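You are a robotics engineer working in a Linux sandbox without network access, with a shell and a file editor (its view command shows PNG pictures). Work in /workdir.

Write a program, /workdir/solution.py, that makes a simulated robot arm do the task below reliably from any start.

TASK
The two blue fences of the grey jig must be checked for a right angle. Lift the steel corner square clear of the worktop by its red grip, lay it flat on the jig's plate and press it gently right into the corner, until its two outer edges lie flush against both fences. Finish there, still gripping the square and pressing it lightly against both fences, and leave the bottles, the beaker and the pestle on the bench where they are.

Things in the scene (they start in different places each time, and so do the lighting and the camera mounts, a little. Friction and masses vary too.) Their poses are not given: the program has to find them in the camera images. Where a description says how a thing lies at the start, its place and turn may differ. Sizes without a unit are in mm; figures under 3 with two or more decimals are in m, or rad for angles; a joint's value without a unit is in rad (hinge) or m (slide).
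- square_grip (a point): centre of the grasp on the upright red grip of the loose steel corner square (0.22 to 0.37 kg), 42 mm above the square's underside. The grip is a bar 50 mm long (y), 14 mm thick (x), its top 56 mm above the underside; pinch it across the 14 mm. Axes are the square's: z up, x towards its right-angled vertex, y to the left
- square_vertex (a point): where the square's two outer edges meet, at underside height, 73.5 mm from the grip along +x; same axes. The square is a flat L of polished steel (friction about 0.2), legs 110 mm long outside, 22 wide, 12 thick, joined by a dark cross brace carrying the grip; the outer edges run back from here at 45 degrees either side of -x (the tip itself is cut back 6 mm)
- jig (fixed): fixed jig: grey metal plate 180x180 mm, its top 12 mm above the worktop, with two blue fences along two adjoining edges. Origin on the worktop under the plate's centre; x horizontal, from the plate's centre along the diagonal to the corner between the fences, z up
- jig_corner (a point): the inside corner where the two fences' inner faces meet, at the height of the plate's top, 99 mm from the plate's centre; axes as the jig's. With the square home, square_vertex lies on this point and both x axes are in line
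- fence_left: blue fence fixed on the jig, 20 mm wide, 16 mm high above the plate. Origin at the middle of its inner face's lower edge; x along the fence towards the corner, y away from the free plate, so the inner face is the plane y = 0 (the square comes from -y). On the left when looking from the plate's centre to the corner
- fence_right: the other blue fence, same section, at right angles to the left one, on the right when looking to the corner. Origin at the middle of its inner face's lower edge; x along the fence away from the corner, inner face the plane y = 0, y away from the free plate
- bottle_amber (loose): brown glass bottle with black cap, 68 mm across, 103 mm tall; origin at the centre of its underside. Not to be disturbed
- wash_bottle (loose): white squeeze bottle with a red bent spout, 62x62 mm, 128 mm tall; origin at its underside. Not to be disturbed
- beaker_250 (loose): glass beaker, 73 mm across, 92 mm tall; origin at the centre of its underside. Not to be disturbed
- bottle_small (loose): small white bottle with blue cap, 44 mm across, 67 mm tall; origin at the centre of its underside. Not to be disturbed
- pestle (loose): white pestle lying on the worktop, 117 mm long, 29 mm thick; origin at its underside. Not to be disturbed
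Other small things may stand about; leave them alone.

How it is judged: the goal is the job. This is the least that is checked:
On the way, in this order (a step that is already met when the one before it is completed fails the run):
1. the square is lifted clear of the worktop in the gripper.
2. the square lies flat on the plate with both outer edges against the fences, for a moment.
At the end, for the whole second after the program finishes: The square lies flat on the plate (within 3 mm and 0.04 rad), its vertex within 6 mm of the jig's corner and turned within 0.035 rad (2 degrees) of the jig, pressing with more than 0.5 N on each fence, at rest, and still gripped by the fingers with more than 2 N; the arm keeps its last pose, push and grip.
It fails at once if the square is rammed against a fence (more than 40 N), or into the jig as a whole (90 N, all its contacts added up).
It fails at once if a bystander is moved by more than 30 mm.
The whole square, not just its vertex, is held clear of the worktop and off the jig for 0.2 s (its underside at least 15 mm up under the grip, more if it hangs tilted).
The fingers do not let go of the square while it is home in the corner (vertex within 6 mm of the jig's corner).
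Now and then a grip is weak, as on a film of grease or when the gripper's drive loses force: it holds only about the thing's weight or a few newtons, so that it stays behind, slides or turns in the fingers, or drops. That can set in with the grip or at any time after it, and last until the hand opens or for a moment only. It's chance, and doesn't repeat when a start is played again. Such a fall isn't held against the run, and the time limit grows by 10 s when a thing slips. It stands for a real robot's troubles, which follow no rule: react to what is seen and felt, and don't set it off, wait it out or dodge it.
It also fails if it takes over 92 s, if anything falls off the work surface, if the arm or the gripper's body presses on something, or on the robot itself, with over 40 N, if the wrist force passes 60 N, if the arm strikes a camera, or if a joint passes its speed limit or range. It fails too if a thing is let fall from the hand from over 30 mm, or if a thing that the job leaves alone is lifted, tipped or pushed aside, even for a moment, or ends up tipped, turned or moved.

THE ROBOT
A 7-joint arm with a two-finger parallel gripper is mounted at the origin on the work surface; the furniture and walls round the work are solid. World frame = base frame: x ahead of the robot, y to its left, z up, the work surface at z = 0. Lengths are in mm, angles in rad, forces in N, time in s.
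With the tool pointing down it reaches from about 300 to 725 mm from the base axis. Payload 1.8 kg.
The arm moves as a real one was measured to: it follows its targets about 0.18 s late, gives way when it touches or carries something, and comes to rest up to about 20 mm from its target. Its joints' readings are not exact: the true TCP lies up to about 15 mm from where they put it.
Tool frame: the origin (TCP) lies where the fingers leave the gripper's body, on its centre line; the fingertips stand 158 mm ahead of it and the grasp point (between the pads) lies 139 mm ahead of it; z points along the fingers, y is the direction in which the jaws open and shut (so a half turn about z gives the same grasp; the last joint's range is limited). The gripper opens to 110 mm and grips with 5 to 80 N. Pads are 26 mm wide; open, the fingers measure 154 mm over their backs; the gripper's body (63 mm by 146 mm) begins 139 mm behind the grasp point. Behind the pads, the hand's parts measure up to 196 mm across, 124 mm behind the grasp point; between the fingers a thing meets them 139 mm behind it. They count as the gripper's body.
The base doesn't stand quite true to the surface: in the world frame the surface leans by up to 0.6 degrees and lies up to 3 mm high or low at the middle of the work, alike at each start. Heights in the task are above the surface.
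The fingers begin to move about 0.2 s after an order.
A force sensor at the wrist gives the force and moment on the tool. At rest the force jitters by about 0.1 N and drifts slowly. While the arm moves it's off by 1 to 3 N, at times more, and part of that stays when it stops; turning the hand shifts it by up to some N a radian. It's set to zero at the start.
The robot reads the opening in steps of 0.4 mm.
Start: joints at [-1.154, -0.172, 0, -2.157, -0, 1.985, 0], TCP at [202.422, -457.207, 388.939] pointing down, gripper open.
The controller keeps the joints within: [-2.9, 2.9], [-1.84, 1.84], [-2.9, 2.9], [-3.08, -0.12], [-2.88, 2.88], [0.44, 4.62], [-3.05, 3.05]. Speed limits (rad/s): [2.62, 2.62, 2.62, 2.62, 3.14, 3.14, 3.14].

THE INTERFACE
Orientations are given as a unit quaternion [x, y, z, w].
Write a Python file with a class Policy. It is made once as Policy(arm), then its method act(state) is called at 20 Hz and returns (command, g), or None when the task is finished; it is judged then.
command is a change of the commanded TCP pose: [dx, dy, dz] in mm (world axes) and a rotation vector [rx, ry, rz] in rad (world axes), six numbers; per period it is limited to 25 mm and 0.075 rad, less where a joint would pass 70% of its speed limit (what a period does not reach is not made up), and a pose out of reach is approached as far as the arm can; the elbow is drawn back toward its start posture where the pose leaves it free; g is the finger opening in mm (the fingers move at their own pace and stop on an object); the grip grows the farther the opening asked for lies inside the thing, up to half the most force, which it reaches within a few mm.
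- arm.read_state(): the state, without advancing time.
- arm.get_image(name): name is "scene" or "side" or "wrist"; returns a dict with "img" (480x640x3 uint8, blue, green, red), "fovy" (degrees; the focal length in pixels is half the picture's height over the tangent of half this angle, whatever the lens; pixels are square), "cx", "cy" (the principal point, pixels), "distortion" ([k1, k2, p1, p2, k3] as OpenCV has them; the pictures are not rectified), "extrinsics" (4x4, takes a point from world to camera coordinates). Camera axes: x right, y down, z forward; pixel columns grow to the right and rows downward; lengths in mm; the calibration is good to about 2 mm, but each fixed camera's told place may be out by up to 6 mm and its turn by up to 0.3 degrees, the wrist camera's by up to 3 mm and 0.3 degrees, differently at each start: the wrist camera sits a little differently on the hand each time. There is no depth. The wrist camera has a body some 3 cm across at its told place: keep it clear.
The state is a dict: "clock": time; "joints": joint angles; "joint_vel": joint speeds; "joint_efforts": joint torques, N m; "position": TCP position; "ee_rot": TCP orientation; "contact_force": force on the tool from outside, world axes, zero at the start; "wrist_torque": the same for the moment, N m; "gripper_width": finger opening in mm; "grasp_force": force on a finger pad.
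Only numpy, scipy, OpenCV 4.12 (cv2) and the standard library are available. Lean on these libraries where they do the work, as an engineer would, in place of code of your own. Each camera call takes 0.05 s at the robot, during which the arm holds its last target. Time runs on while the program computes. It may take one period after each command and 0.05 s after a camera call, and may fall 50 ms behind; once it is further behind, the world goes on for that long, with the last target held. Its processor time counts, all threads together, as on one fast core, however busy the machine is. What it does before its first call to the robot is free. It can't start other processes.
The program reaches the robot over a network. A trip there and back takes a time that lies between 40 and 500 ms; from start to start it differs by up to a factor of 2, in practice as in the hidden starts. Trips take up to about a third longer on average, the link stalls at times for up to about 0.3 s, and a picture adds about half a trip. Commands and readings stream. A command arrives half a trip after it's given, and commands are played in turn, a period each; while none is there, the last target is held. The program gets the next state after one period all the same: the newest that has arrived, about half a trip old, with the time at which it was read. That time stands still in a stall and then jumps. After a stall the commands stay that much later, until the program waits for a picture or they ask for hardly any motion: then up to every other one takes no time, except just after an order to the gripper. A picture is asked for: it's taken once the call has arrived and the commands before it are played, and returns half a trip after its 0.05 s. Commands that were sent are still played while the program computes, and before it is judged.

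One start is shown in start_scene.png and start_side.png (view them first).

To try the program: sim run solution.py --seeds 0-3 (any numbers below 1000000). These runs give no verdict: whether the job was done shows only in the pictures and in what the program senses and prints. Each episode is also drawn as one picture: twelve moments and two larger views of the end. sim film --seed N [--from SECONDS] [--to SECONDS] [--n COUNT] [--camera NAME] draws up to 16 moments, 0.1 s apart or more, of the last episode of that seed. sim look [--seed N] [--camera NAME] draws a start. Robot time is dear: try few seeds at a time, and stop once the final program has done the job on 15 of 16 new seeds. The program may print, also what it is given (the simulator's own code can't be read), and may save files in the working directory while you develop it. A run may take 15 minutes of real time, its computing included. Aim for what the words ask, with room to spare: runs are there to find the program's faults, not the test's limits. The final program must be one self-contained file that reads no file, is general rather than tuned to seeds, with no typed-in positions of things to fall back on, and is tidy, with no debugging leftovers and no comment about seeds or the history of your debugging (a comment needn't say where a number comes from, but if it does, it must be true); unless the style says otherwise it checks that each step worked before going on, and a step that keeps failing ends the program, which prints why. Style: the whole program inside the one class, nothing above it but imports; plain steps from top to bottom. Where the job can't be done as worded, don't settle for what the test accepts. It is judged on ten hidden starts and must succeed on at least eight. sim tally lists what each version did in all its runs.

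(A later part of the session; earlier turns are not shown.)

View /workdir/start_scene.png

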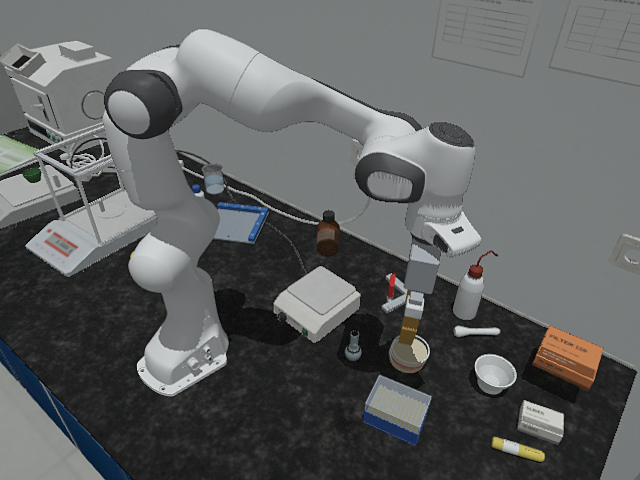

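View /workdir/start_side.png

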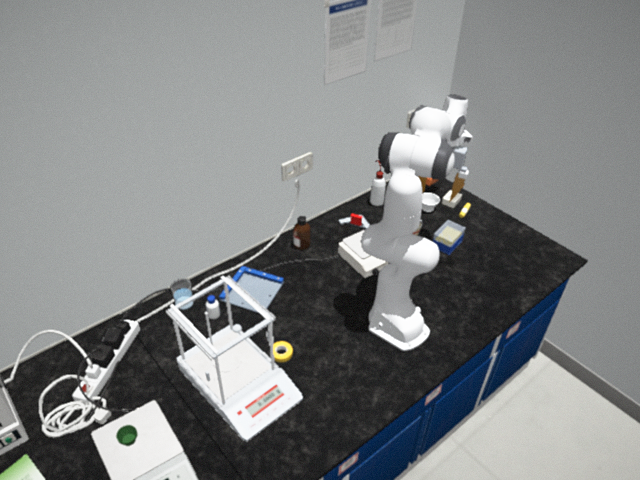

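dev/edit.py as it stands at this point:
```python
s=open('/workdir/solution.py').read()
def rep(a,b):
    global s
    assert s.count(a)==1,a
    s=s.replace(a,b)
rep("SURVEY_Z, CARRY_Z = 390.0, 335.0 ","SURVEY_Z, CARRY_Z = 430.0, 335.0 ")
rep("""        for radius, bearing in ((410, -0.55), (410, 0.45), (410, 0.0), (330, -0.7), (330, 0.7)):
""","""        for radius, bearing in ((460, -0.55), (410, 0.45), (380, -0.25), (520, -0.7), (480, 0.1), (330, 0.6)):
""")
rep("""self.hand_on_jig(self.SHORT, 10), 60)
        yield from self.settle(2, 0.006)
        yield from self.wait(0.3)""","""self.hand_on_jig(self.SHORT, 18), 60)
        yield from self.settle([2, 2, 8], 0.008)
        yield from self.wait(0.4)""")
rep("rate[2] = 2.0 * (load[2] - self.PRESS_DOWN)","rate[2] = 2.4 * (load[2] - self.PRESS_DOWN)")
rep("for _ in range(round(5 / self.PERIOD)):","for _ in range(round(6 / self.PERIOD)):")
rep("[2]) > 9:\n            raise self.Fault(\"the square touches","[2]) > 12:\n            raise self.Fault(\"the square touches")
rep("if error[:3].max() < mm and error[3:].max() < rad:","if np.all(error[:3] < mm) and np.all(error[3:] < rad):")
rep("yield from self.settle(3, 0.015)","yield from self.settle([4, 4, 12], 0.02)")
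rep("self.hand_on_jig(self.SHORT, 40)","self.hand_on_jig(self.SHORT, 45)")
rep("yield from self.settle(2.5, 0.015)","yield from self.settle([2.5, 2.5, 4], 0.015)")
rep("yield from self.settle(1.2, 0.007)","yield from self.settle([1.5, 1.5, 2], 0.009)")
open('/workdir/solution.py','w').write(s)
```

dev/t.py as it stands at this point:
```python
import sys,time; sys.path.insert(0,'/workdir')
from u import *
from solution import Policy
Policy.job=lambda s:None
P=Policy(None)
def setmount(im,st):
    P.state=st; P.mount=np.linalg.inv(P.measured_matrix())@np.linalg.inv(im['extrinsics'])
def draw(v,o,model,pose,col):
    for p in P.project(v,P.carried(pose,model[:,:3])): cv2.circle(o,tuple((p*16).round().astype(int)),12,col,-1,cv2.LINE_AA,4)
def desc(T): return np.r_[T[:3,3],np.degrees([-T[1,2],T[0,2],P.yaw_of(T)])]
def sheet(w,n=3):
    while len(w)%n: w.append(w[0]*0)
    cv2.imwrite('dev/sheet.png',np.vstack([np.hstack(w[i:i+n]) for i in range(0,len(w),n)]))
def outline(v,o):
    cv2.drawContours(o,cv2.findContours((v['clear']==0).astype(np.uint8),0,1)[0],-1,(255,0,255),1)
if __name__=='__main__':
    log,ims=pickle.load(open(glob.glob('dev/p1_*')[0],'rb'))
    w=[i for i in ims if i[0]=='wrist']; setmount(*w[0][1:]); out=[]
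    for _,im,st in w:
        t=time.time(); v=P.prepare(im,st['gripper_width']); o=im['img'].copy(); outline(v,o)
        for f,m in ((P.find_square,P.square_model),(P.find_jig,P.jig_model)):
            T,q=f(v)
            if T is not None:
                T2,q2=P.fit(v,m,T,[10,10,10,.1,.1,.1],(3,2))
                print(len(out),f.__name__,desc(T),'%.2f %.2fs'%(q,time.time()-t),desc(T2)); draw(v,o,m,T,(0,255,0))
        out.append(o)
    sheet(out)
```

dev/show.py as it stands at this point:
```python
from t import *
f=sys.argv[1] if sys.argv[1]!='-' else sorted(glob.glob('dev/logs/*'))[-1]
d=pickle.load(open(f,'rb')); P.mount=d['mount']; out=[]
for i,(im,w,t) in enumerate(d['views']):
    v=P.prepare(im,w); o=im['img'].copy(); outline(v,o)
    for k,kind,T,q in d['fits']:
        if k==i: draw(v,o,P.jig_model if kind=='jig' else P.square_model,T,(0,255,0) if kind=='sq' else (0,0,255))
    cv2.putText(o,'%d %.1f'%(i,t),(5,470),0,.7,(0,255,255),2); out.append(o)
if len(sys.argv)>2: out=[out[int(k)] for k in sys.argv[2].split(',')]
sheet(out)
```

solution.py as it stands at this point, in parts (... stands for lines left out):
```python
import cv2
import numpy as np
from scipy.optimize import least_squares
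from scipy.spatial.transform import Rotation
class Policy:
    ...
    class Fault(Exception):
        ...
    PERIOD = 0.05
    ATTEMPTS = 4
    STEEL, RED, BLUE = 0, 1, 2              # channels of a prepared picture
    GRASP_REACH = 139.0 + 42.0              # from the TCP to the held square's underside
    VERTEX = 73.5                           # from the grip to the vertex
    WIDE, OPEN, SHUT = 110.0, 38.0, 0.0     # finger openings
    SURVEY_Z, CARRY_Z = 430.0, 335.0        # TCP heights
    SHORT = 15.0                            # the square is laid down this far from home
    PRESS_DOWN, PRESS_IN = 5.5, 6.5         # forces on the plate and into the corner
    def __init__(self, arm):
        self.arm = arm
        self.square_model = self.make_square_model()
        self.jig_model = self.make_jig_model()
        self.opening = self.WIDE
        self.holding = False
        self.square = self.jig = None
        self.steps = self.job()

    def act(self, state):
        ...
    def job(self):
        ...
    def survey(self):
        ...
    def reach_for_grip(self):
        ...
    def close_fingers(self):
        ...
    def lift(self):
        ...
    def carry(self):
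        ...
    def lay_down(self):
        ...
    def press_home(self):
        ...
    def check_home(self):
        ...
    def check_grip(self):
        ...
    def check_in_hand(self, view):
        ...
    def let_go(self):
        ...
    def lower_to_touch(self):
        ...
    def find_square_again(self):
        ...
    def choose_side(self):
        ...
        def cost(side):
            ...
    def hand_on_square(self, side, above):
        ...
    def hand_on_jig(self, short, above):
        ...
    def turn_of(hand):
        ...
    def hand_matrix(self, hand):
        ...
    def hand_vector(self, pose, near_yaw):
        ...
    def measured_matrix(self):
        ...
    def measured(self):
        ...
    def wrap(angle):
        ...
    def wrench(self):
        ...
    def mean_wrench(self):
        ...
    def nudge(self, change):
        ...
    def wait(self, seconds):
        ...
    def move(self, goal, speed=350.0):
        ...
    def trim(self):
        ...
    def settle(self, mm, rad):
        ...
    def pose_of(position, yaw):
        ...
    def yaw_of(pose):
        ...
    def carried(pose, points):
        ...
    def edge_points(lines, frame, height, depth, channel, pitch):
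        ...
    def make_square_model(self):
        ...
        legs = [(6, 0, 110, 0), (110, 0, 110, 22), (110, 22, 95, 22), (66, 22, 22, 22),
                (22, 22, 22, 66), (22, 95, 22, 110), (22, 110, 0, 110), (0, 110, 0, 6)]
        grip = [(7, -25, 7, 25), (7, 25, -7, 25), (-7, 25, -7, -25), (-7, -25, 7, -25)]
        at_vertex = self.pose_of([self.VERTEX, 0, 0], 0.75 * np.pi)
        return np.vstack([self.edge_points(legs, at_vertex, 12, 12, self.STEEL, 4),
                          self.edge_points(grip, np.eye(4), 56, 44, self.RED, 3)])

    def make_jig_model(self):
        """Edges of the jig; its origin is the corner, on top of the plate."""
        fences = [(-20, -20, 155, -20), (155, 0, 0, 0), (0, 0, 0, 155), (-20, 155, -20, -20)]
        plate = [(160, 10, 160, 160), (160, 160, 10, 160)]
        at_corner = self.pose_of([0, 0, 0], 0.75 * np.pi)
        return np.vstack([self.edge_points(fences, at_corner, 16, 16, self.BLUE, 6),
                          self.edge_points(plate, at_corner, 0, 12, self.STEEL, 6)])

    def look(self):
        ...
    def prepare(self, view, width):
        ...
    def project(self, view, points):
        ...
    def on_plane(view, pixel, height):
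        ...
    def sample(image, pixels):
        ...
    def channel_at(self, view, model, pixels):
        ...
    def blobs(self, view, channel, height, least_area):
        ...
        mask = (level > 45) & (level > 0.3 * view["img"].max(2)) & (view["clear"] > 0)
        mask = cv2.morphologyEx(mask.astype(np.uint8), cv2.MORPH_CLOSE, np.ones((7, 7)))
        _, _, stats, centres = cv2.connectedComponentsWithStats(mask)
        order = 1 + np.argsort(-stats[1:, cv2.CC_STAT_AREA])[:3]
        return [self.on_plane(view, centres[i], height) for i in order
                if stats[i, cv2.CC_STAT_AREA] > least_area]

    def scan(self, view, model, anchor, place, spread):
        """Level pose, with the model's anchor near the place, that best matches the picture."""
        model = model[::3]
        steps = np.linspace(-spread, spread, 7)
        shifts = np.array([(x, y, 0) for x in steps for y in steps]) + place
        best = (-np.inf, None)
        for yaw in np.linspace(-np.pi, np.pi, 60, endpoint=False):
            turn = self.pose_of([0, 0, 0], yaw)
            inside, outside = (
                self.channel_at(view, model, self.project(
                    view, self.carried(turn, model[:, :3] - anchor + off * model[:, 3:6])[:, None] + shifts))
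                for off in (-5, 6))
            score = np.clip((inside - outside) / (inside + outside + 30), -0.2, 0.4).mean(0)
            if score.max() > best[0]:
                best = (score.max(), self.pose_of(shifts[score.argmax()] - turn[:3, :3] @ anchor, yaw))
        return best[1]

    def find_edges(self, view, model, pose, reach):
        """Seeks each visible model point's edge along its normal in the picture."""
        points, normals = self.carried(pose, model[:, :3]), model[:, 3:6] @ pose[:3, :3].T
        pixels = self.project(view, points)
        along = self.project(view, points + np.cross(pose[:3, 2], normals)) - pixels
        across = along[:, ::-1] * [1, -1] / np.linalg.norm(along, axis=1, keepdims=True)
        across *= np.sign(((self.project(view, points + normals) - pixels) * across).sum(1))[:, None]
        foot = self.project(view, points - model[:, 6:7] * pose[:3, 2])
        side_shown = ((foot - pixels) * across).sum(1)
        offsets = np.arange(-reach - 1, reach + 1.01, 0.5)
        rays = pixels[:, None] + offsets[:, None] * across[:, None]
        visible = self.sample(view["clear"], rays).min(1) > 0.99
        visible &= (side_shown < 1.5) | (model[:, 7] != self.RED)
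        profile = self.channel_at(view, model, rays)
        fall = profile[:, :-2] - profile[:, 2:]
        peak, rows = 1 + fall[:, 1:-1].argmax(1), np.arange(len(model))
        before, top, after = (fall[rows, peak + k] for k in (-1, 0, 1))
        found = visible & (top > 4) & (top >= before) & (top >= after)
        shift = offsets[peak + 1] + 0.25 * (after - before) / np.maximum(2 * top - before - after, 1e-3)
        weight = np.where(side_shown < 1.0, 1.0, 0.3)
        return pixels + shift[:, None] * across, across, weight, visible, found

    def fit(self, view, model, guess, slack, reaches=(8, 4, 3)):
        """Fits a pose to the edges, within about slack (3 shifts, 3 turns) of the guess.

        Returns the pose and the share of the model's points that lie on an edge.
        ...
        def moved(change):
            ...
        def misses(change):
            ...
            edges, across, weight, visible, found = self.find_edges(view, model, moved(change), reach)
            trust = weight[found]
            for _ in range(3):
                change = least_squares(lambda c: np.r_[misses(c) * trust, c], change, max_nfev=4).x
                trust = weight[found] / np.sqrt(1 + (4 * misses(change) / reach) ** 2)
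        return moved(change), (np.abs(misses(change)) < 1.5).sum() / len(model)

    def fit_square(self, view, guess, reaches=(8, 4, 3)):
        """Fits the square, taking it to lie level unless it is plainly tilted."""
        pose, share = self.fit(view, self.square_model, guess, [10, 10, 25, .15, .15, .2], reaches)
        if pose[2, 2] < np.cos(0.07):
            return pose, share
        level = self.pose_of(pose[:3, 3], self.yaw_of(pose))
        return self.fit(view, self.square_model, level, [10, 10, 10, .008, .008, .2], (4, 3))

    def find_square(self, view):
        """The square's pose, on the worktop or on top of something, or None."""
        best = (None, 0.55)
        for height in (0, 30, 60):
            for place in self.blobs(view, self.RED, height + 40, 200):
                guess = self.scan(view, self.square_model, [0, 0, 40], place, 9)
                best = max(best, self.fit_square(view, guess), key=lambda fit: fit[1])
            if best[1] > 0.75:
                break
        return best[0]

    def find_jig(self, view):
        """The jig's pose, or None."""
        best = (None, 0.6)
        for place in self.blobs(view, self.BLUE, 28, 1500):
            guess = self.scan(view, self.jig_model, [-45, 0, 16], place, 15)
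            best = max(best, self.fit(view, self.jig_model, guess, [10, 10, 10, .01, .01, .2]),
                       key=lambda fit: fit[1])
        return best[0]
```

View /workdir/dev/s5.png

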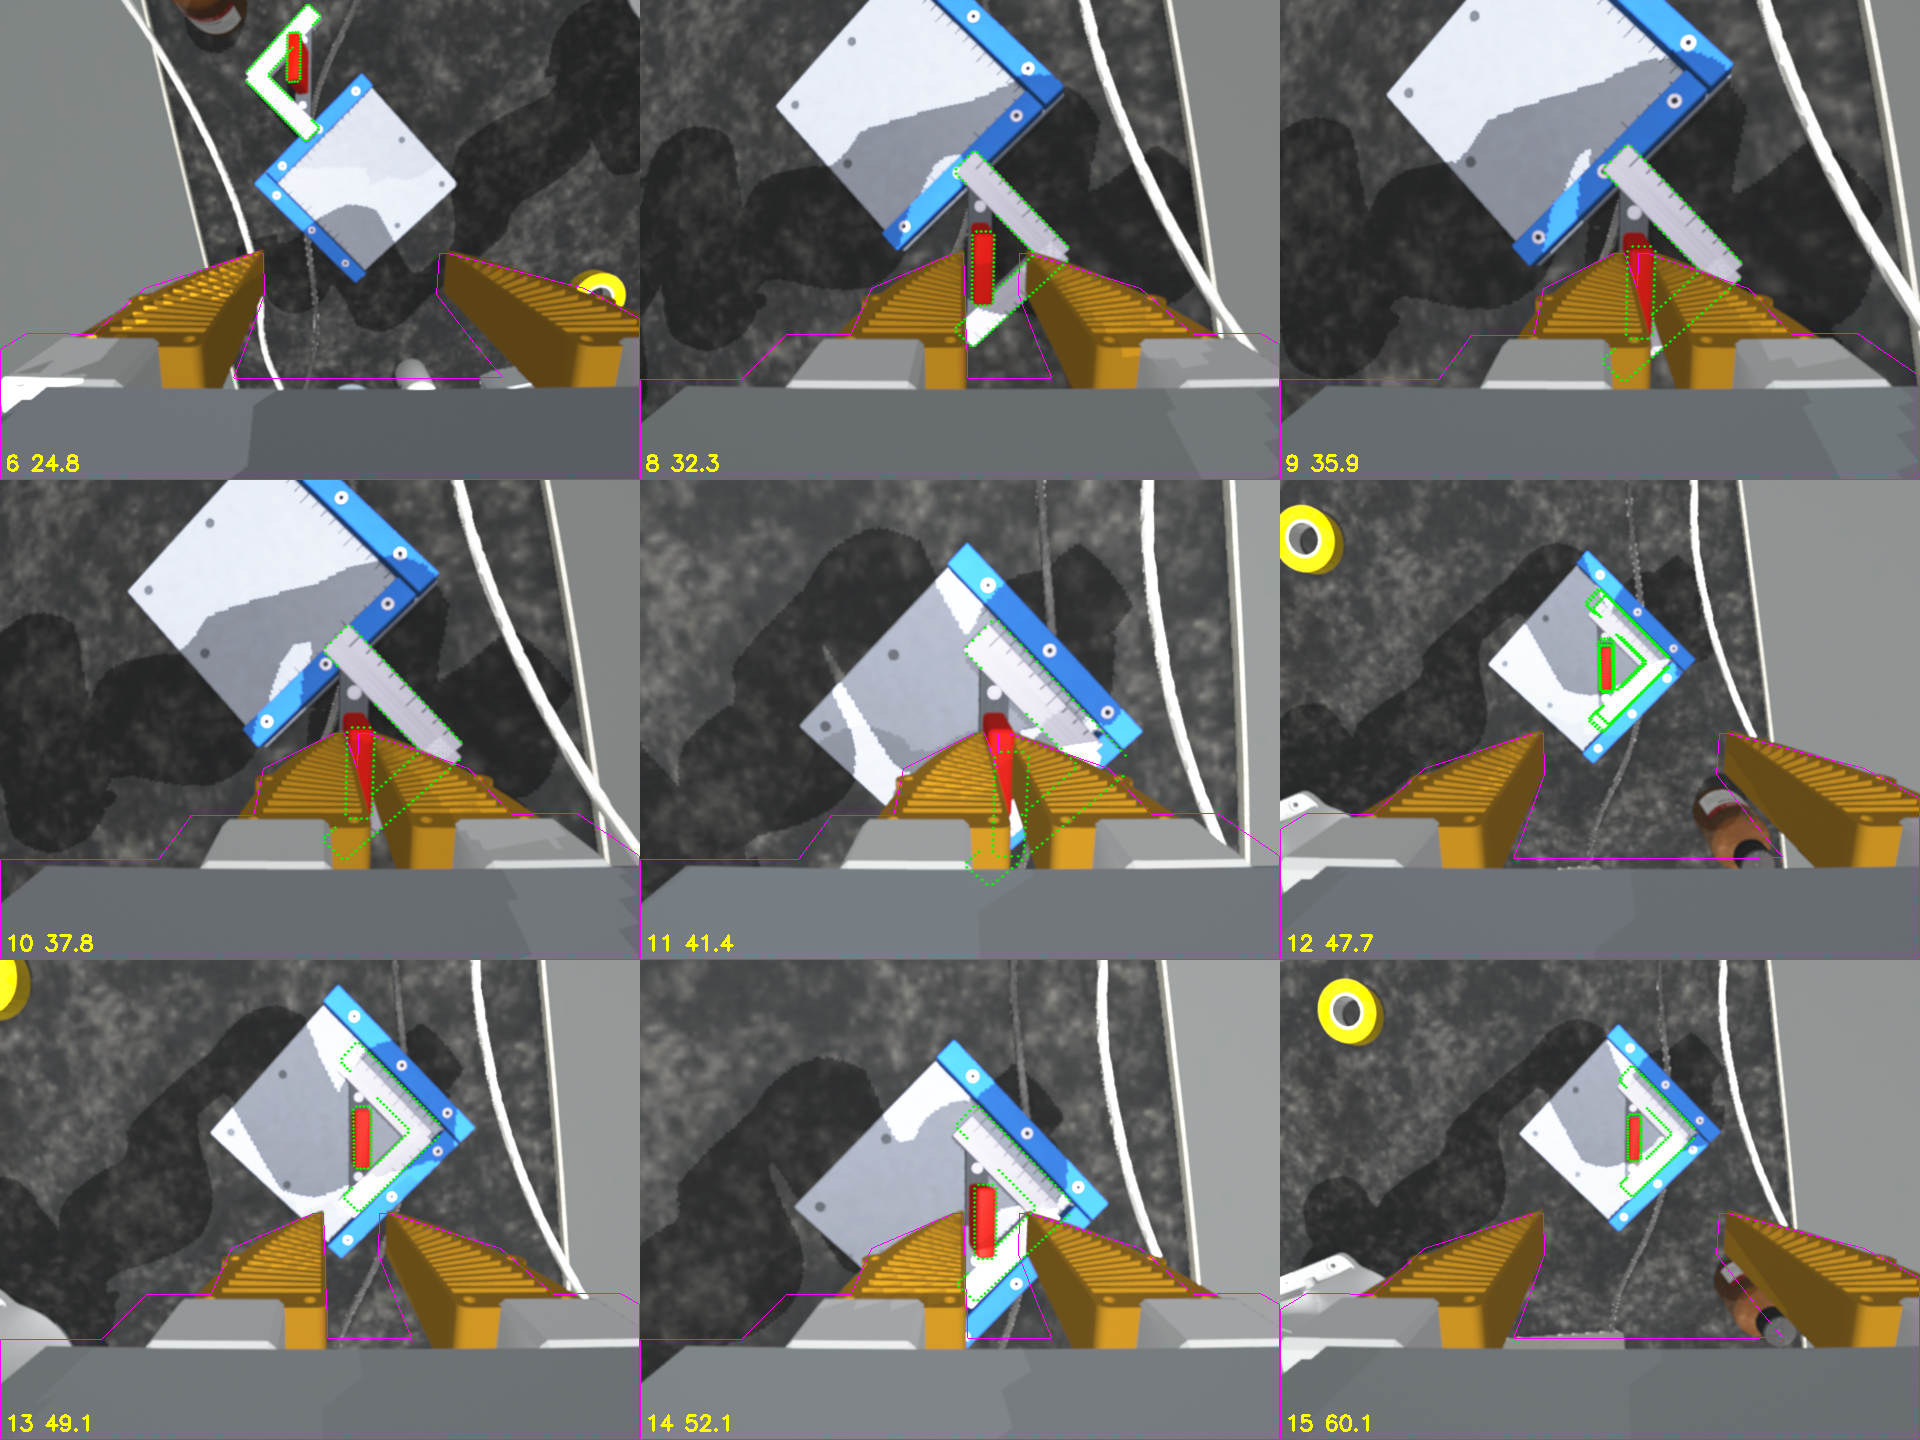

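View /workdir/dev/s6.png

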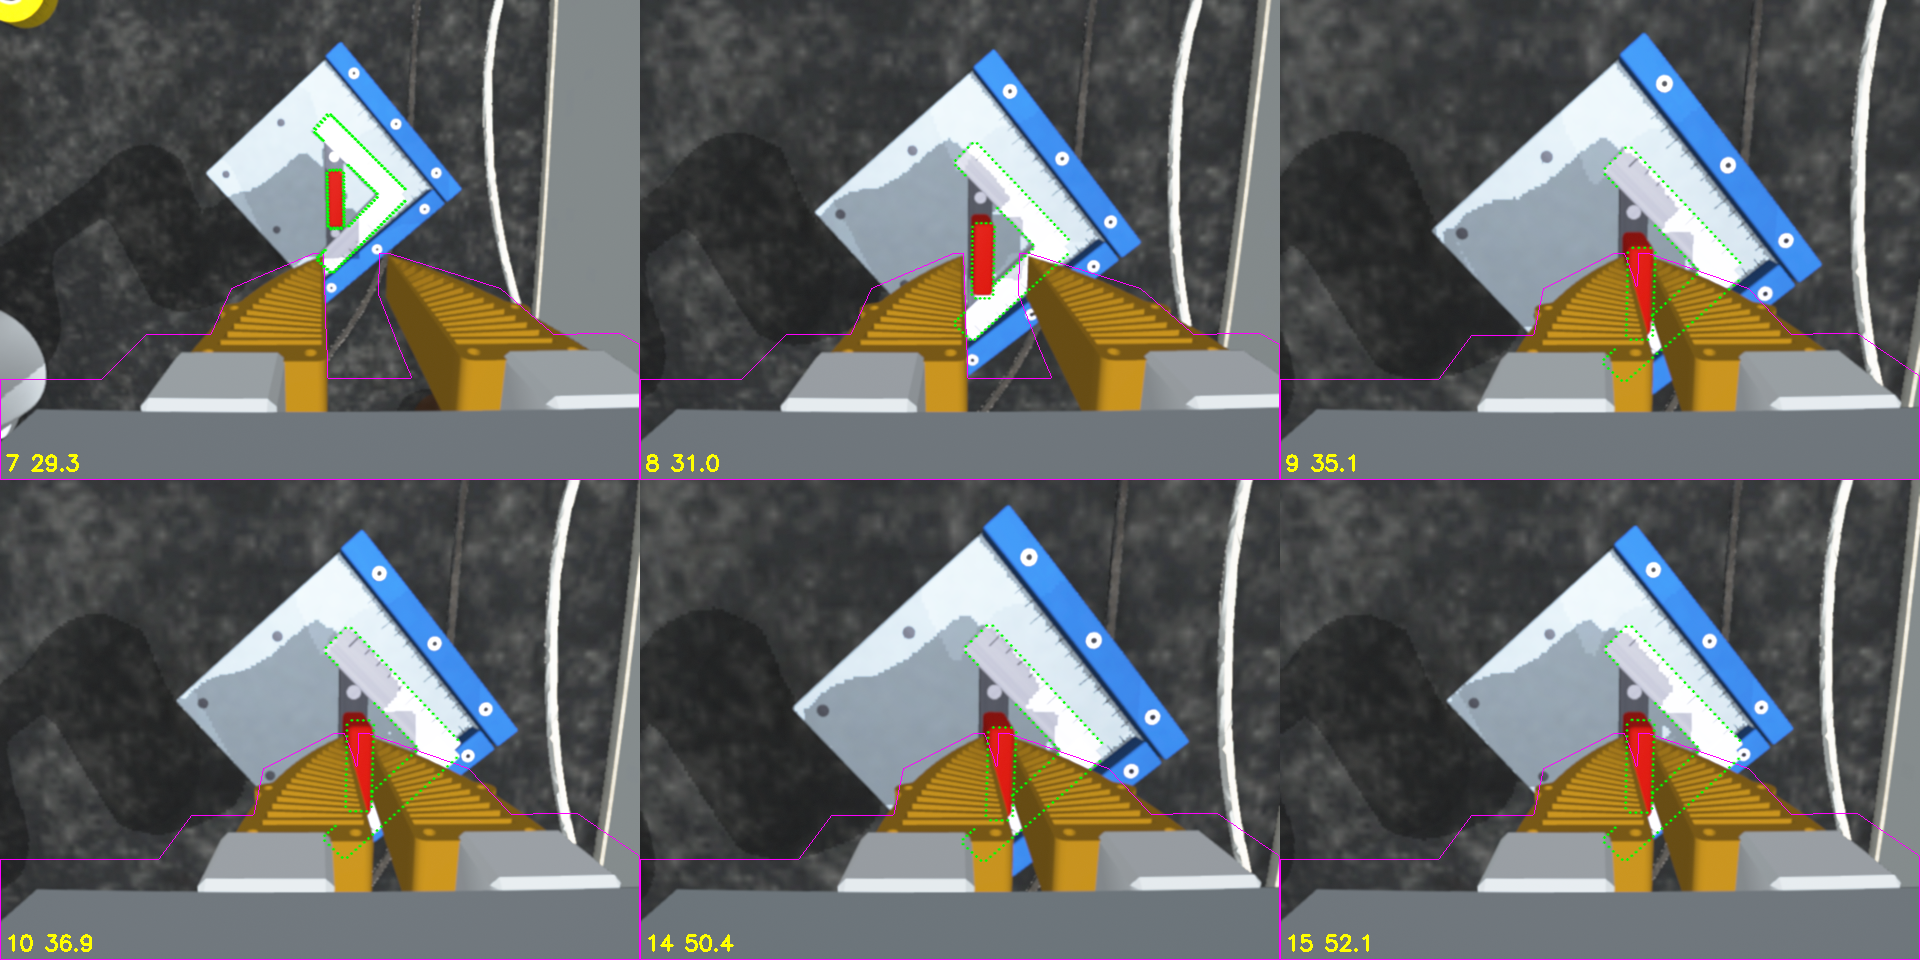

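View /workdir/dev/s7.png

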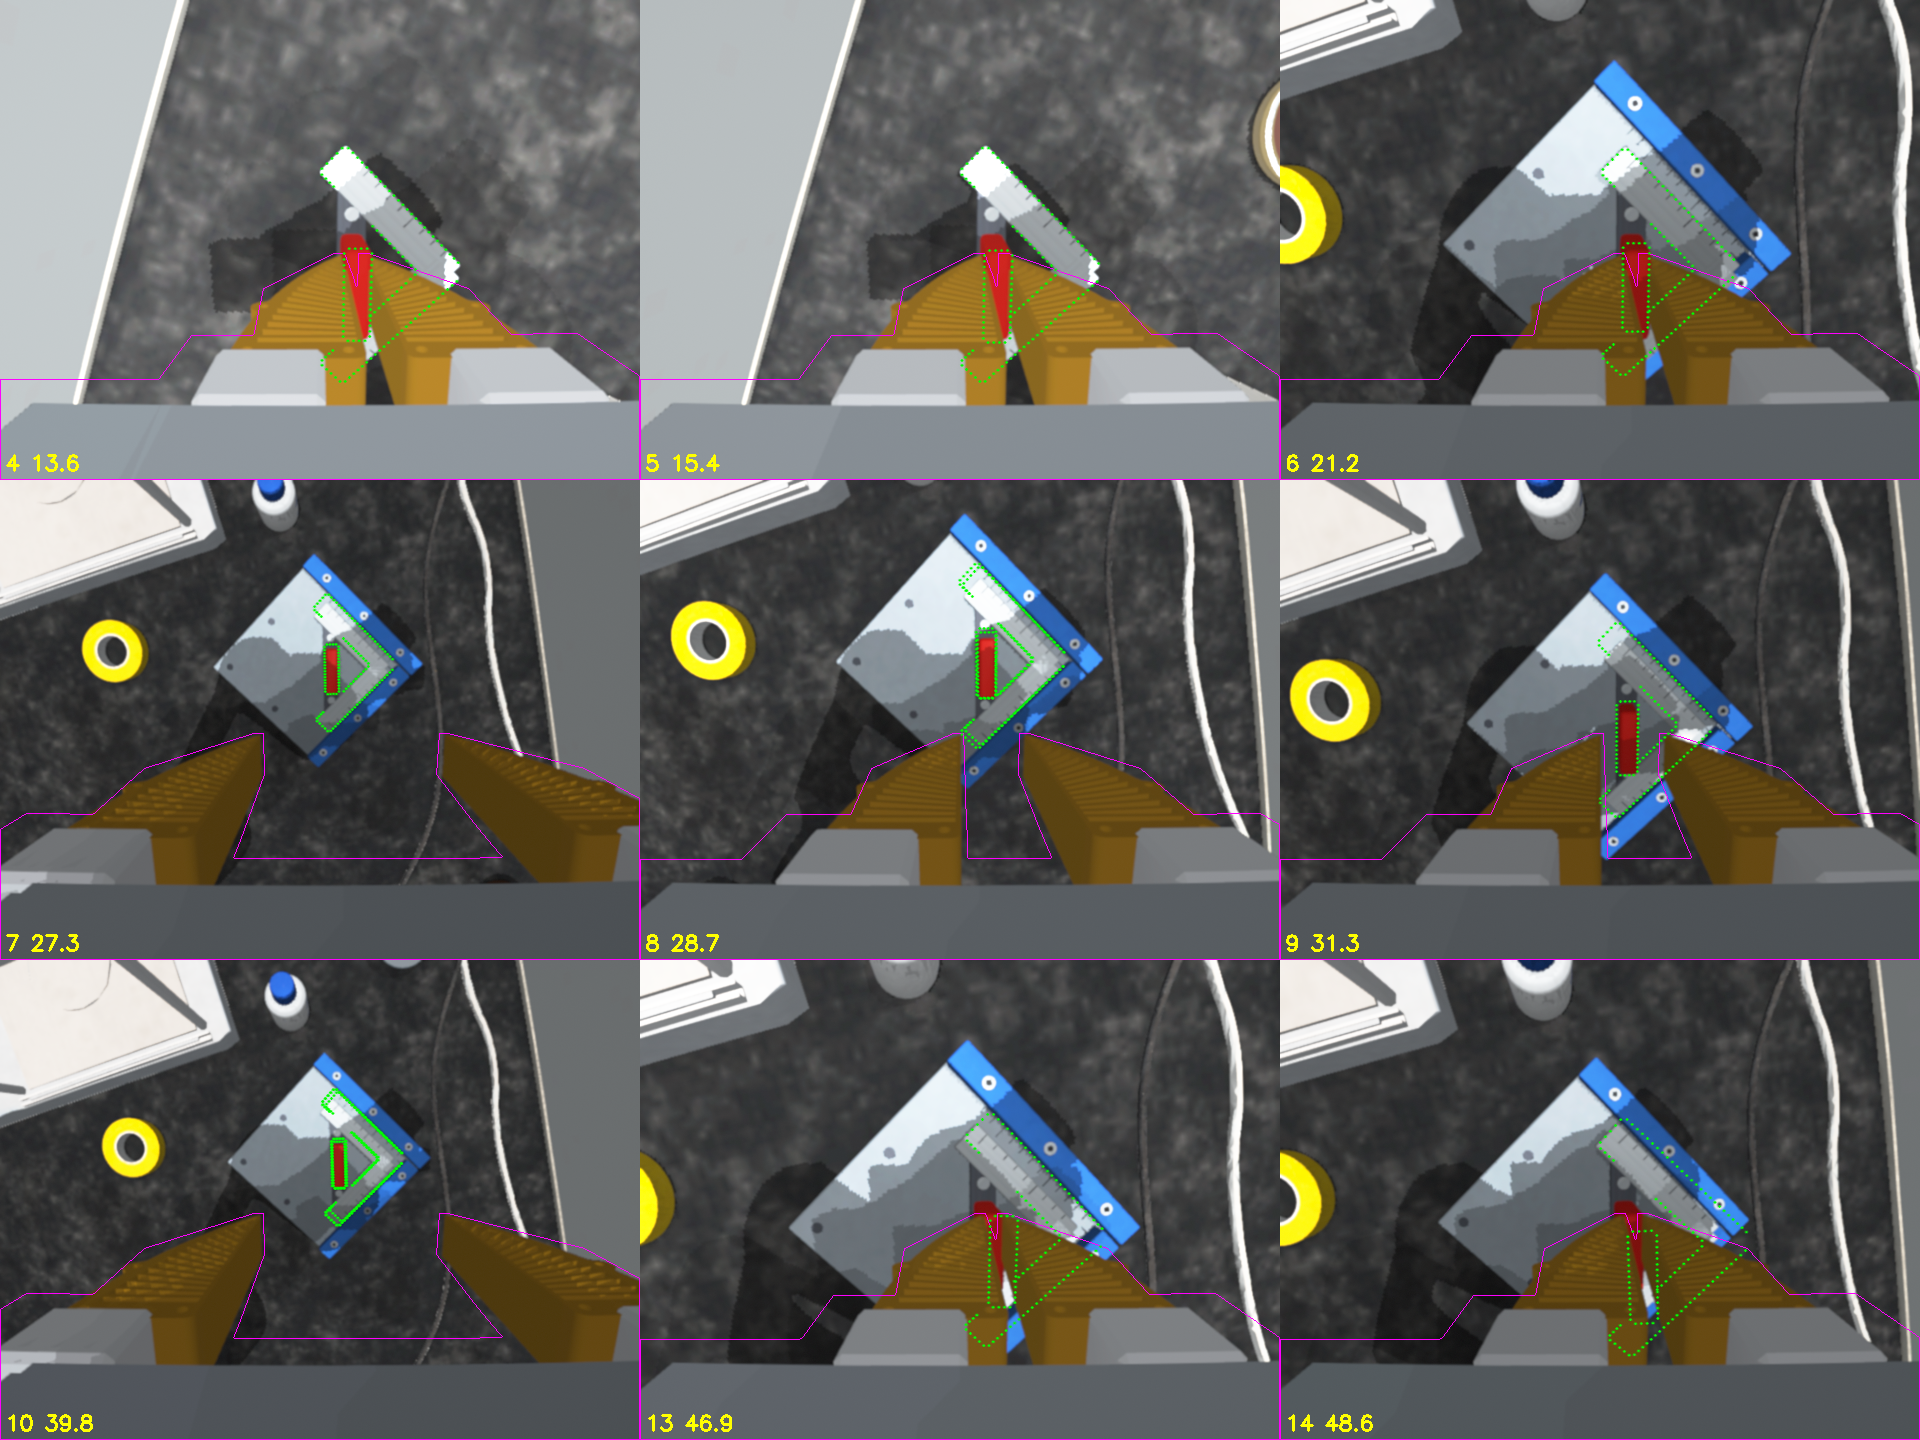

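```bash
cd /workdir; cat > dev/edit.py <<'E'
s=open('/workdir/solution.py').read()
def rep(a,b):
    global s
    assert s.count(a)==1,a
    s=s.replace(a,b)
def between(a,b,new):
    global s
    i=s.index(a); j=s.index(b,i); s=s[:i]+new+s[j:]
rep("""        self.jig_model = self.make_jig_model()
""","""        self.foot_model = self.make_foot_model()
        self.jig_model = self.make_jig_model()
""")
rep("""    def make_jig_model(self):""",'''    def make_foot_model(self):
        """Outline of the foot of the grip at its +y end, the part that shows beyond the pads."""
        foot = [(7, 16, 7, 25), (7, 25, -7, 25), (-7, 25, -7, 16)]
        return self.edge_points(foot, np.eye(4), 12, 0, self.RED, 1.5)

    def make_jig_model(self):''')
rep("""        weight = np.where(side_shown < 1.0, 1.0, 0.3)
""","""        weight = np.where(side_shown < 1.0, 1.0, 0.3)
        # On the jig, steel is easily mistaken for the plate: trust it only against the dark worktop.
        inner, outer = (self.sample(view["channels"], (pixels + (shift + off)[:, None] * across)[:, None])[:, 0]
                        for off in (-3, 6))
        on_dark = outer[:, self.STEEL] + outer[:, self.BLUE] < 0.6 * inner[:, self.STEEL]
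        weight *= on_dark | (model[:, 7] != self.STEEL)
""")
between("    def fit_square(self","    def find_jig",'''    def fit_square(self, view, guess, reaches=(8, 4, 3)):
        """Fits the square, taking it to lie level unless it is plainly tilted."""
        pose, share = self.fit(view, self.square_model, guess, [10, 10, 25, .1, .1, .2], reaches)
        if pose[2, 2] < np.cos(0.07):
            return pose, share
        level = self.pose_of(pose[:3, 3], self.yaw_of(pose))
        return self.fit(view, self.square_model, level, [10, 10, 25, .008, .008, .2], (6, 3))

    def find_square(self, view, facing=0.0, spread=np.pi):
        """The square's pose, on the worktop or on top of something, or None."""
        best = (None, 0.5)
        yaws = facing + np.arange(-spread, spread, 0.1)
        for height in (0, 25, 55):
            for place in self.blobs(view, self.RED, height + 40, 200):
                guess = self.scan(view, self.square_model, [0, 0, 40], place, 9, yaws)
                best = max(best, self.fit_square(view, guess), key=lambda fit: fit[1])
            if best[1] > 0.75:
                break
        return best[0]

    def find_in_hand(self, view, guess):
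        """The held square's pose in the hand, from the foot of its grip, or None."""
        model = self.foot_model.copy()
        if guess[0, 1] < 0:
            model[:, [0, 1, 3, 4]] *= -1    # the other end faces the camera
        unmasked = dict(view, clear=np.ones_like(view["clear"]))
        pose, share = self.fit(unmasked, model, view["hand"] @ guess, [8, 8, 0, 0, 0, 0], (8, 4))
        return np.linalg.inv(view["hand"]) @ pose if share > 0.6 else None

''')
rep("def scan(self, view, model, anchor, place, spread):","def scan(self, view, model, anchor, place, spread, yaws):")
rep("for yaw in np.linspace(-np.pi, np.pi, 60, endpoint=False):","for yaw in yaws:")
rep("[-45, 0, 16], place, 15)","[-45, 0, 16], place, 15, np.arange(-np.pi, np.pi, 0.1))")
open('/workdir/solution.py','w').write(s)
E
python3 dev/edit.py
cat > dev/ev.py <<'E'
from t import *
out=[]
for f in sorted(glob.glob('dev/logs/*')):
    d=pickle.load(open(f,'rb')); P.mount=d['mount']; print(f); g=None
    for i,(im,w,t) in enumerate(d['views']):
        v=P.prepare(im,w)
        old=[x for x in d['fits'] if x[0]==i and x[1]=='sq']
        if w<16:
            if g is None:
                H=np.linalg.inv(v['hand'])@old[0][2]; g=np.diag([1,-1,-1,1.])@P.pose_of([0,0,-181],-np.sign(H[1,0])*np.pi/2); g[0,3]=H[0,3]
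            h=P.find_in_hand(v,g); print('   ',i,'hand',None if h is None else h[:3,3])
        else:
            g=None
            if v['hand'][2,3]>280 and i>3:
                T=P.find_square(v); print('   ',i,'find',None if T is None else (desc(T),P.fit(v,P.square_model,T,[0]*6,(3,))[1]))
                if T is not None:
                    o=im['img'].copy(); draw(v,o,P.square_model,T,(0,255,0)); c=P.project(v,T[:3,3]); out.append(cv2.resize(cv2.getRectSubPix(o,(200,200),tuple(c)),None,fx=2,fy=2))
sheet(out,5)
E
python3 dev/ev.py
```

View /workdir/dev/sheet.png

```text
dev/logs/1799216918505.pkl
    5 hand [ -2.41  -0.57 181.  ]
    6 hand [ -2.42  -0.56 181.  ]
    7 hand [ -2.33  -0.58 181.  ]
    8 hand [ -2.44  -0.69 181.  ]
    9 hand [ -2.4   -0.81 181.  ]
dev/logs/1799217162267.pkl
    4 find None
dev/logs/1799217173259.pkl
    4 hand [ -1.81   1.53 181.  ]
    5 hand [ -1.78   1.5  181.  ]
    6 hand [ -1.72   1.51 181.  ]
    7 hand [ -2.22   1.3  181.  ]
dev/logs/1799217174347.pkl
    4 hand [ -2.52   1.53 181.  ]
    5 hand [ -2.47   1.51 181.  ]
    6 hand [ -2.36   1.59 181.  ]
    7 hand [ -2.82   1.39 181.  ]
dev/logs/1799217175039.pkl
    4 hand [ -0.86   2.09 181.  ]
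    5 hand [ -0.85   2.09 181.  ]
    6 hand [ -0.41   2.1  181.  ]
    7 hand [ -0.51   2.01 181.  ]
dev/logs/1799217275261.pkl
    4 hand [ -1.37   2.56 181.  ]
    5 hand [ -1.28   2.67 181.  ]
    6 find (array([466.76,  43.84,  14.75,  10.82,   7.76,  -9.3 ]), np.float64(0.8257575757575758))
    7 find (array([468.18,  47.13,  12.13,  10.87,   8.44,  -8.83]), np.float64(0.7803030303030303))
    9 hand [ -0.71   2.18 181.  ]
    10 hand [ -0.66   2.19 181.  ]
    11 hand [ -0.8    2.23 181.  ]
    12 find (array([445.47, 170.65,   1.77,   0.04,  -0.03, -11.36]), np.float64(0.6590909090909091))
    13 find None
    15 find (array([445.52, 170.81,   7.21,   0.07,  -0.06, -11.61]), np.float64(0.5454545454545454))
    16 find None
    17 find None
dev/logs/1799217315862.pkl
    4 hand [ -0.45   2.55 181.  ]
    5 hand [ -0.45   2.59 181.  ]
    6 find (array([422.42, 173.35,  14.27,   0.04,  -0.01,  -2.06]), np.float64(0.7121212121212122))
    7 find (array([423.29, 172.96,  10.14,  -0.31,  -0.37,  -2.37]), np.float64(0.75))
    9 hand [ -0.45   2.04 181.  ]
    10 hand [ -0.46   2.08 181.  ]
    11 find (array([423.13, 169.36,   9.1 ,  -0.06,  -0.11,  -2.38]), np.float64(0.75))
    12 find (array([421.27, 171.54,  13.3 ,  -0.25,  -0.31,  -3.14]), np.float64(0.6893939393939394))
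    14 hand [ -0.39   2.36 181.  ]
    15 hand [ -0.34   2.32 181.  ]
    16 find (array([423.53, 168.68,   9.39,   0.04,  -0.02,  -2.15]), np.float64(0.75))
    17 find (array([421.96, 170.82,   7.2 ,   0.  ,   0.  ,  -2.32]), np.float64(0.5454545454545454))
    19 hand [ -1.11   2.45 181.  ]
    20 hand [ -1.11   2.29 181.  ]
dev/logs/1799217356310.pkl
    4 hand [ -1.6    0.74 181.  ]
    5 hand [ -1.67   0.69 181.  ]
    6 hand [ -1.64   0.54 181.  ]
    7 find (array([379.29, 305.29,   9.77,   0.04,  -0.04, -13.12]), np.float64(0.6363636363636364))
    8 find None
    9 find None
    10 find (array([376.04, 306.19,   7.31,   0.03,  -0.04, -12.5 ]), np.float64(0.696969696969697))
    11 find (array([373.37, 308.43,  11.51,  -0.24,  -0.21, -13.  ]), np.float64(0.4696969696969697))
    13 hand [ -6.09  -3.61 181.  ]
    14 hand [ -6.    -3.48 181.  ]
    15 find (array([374.18, 308.57,  12.61,   0.05,  -0.03, -12.92]), np.float64(0.6212121212121212))
    16 find None
    18 hand [ -6.04  -3.52 181.  ]
    19 hand [ -6.02  -2.75 181.  ]
```

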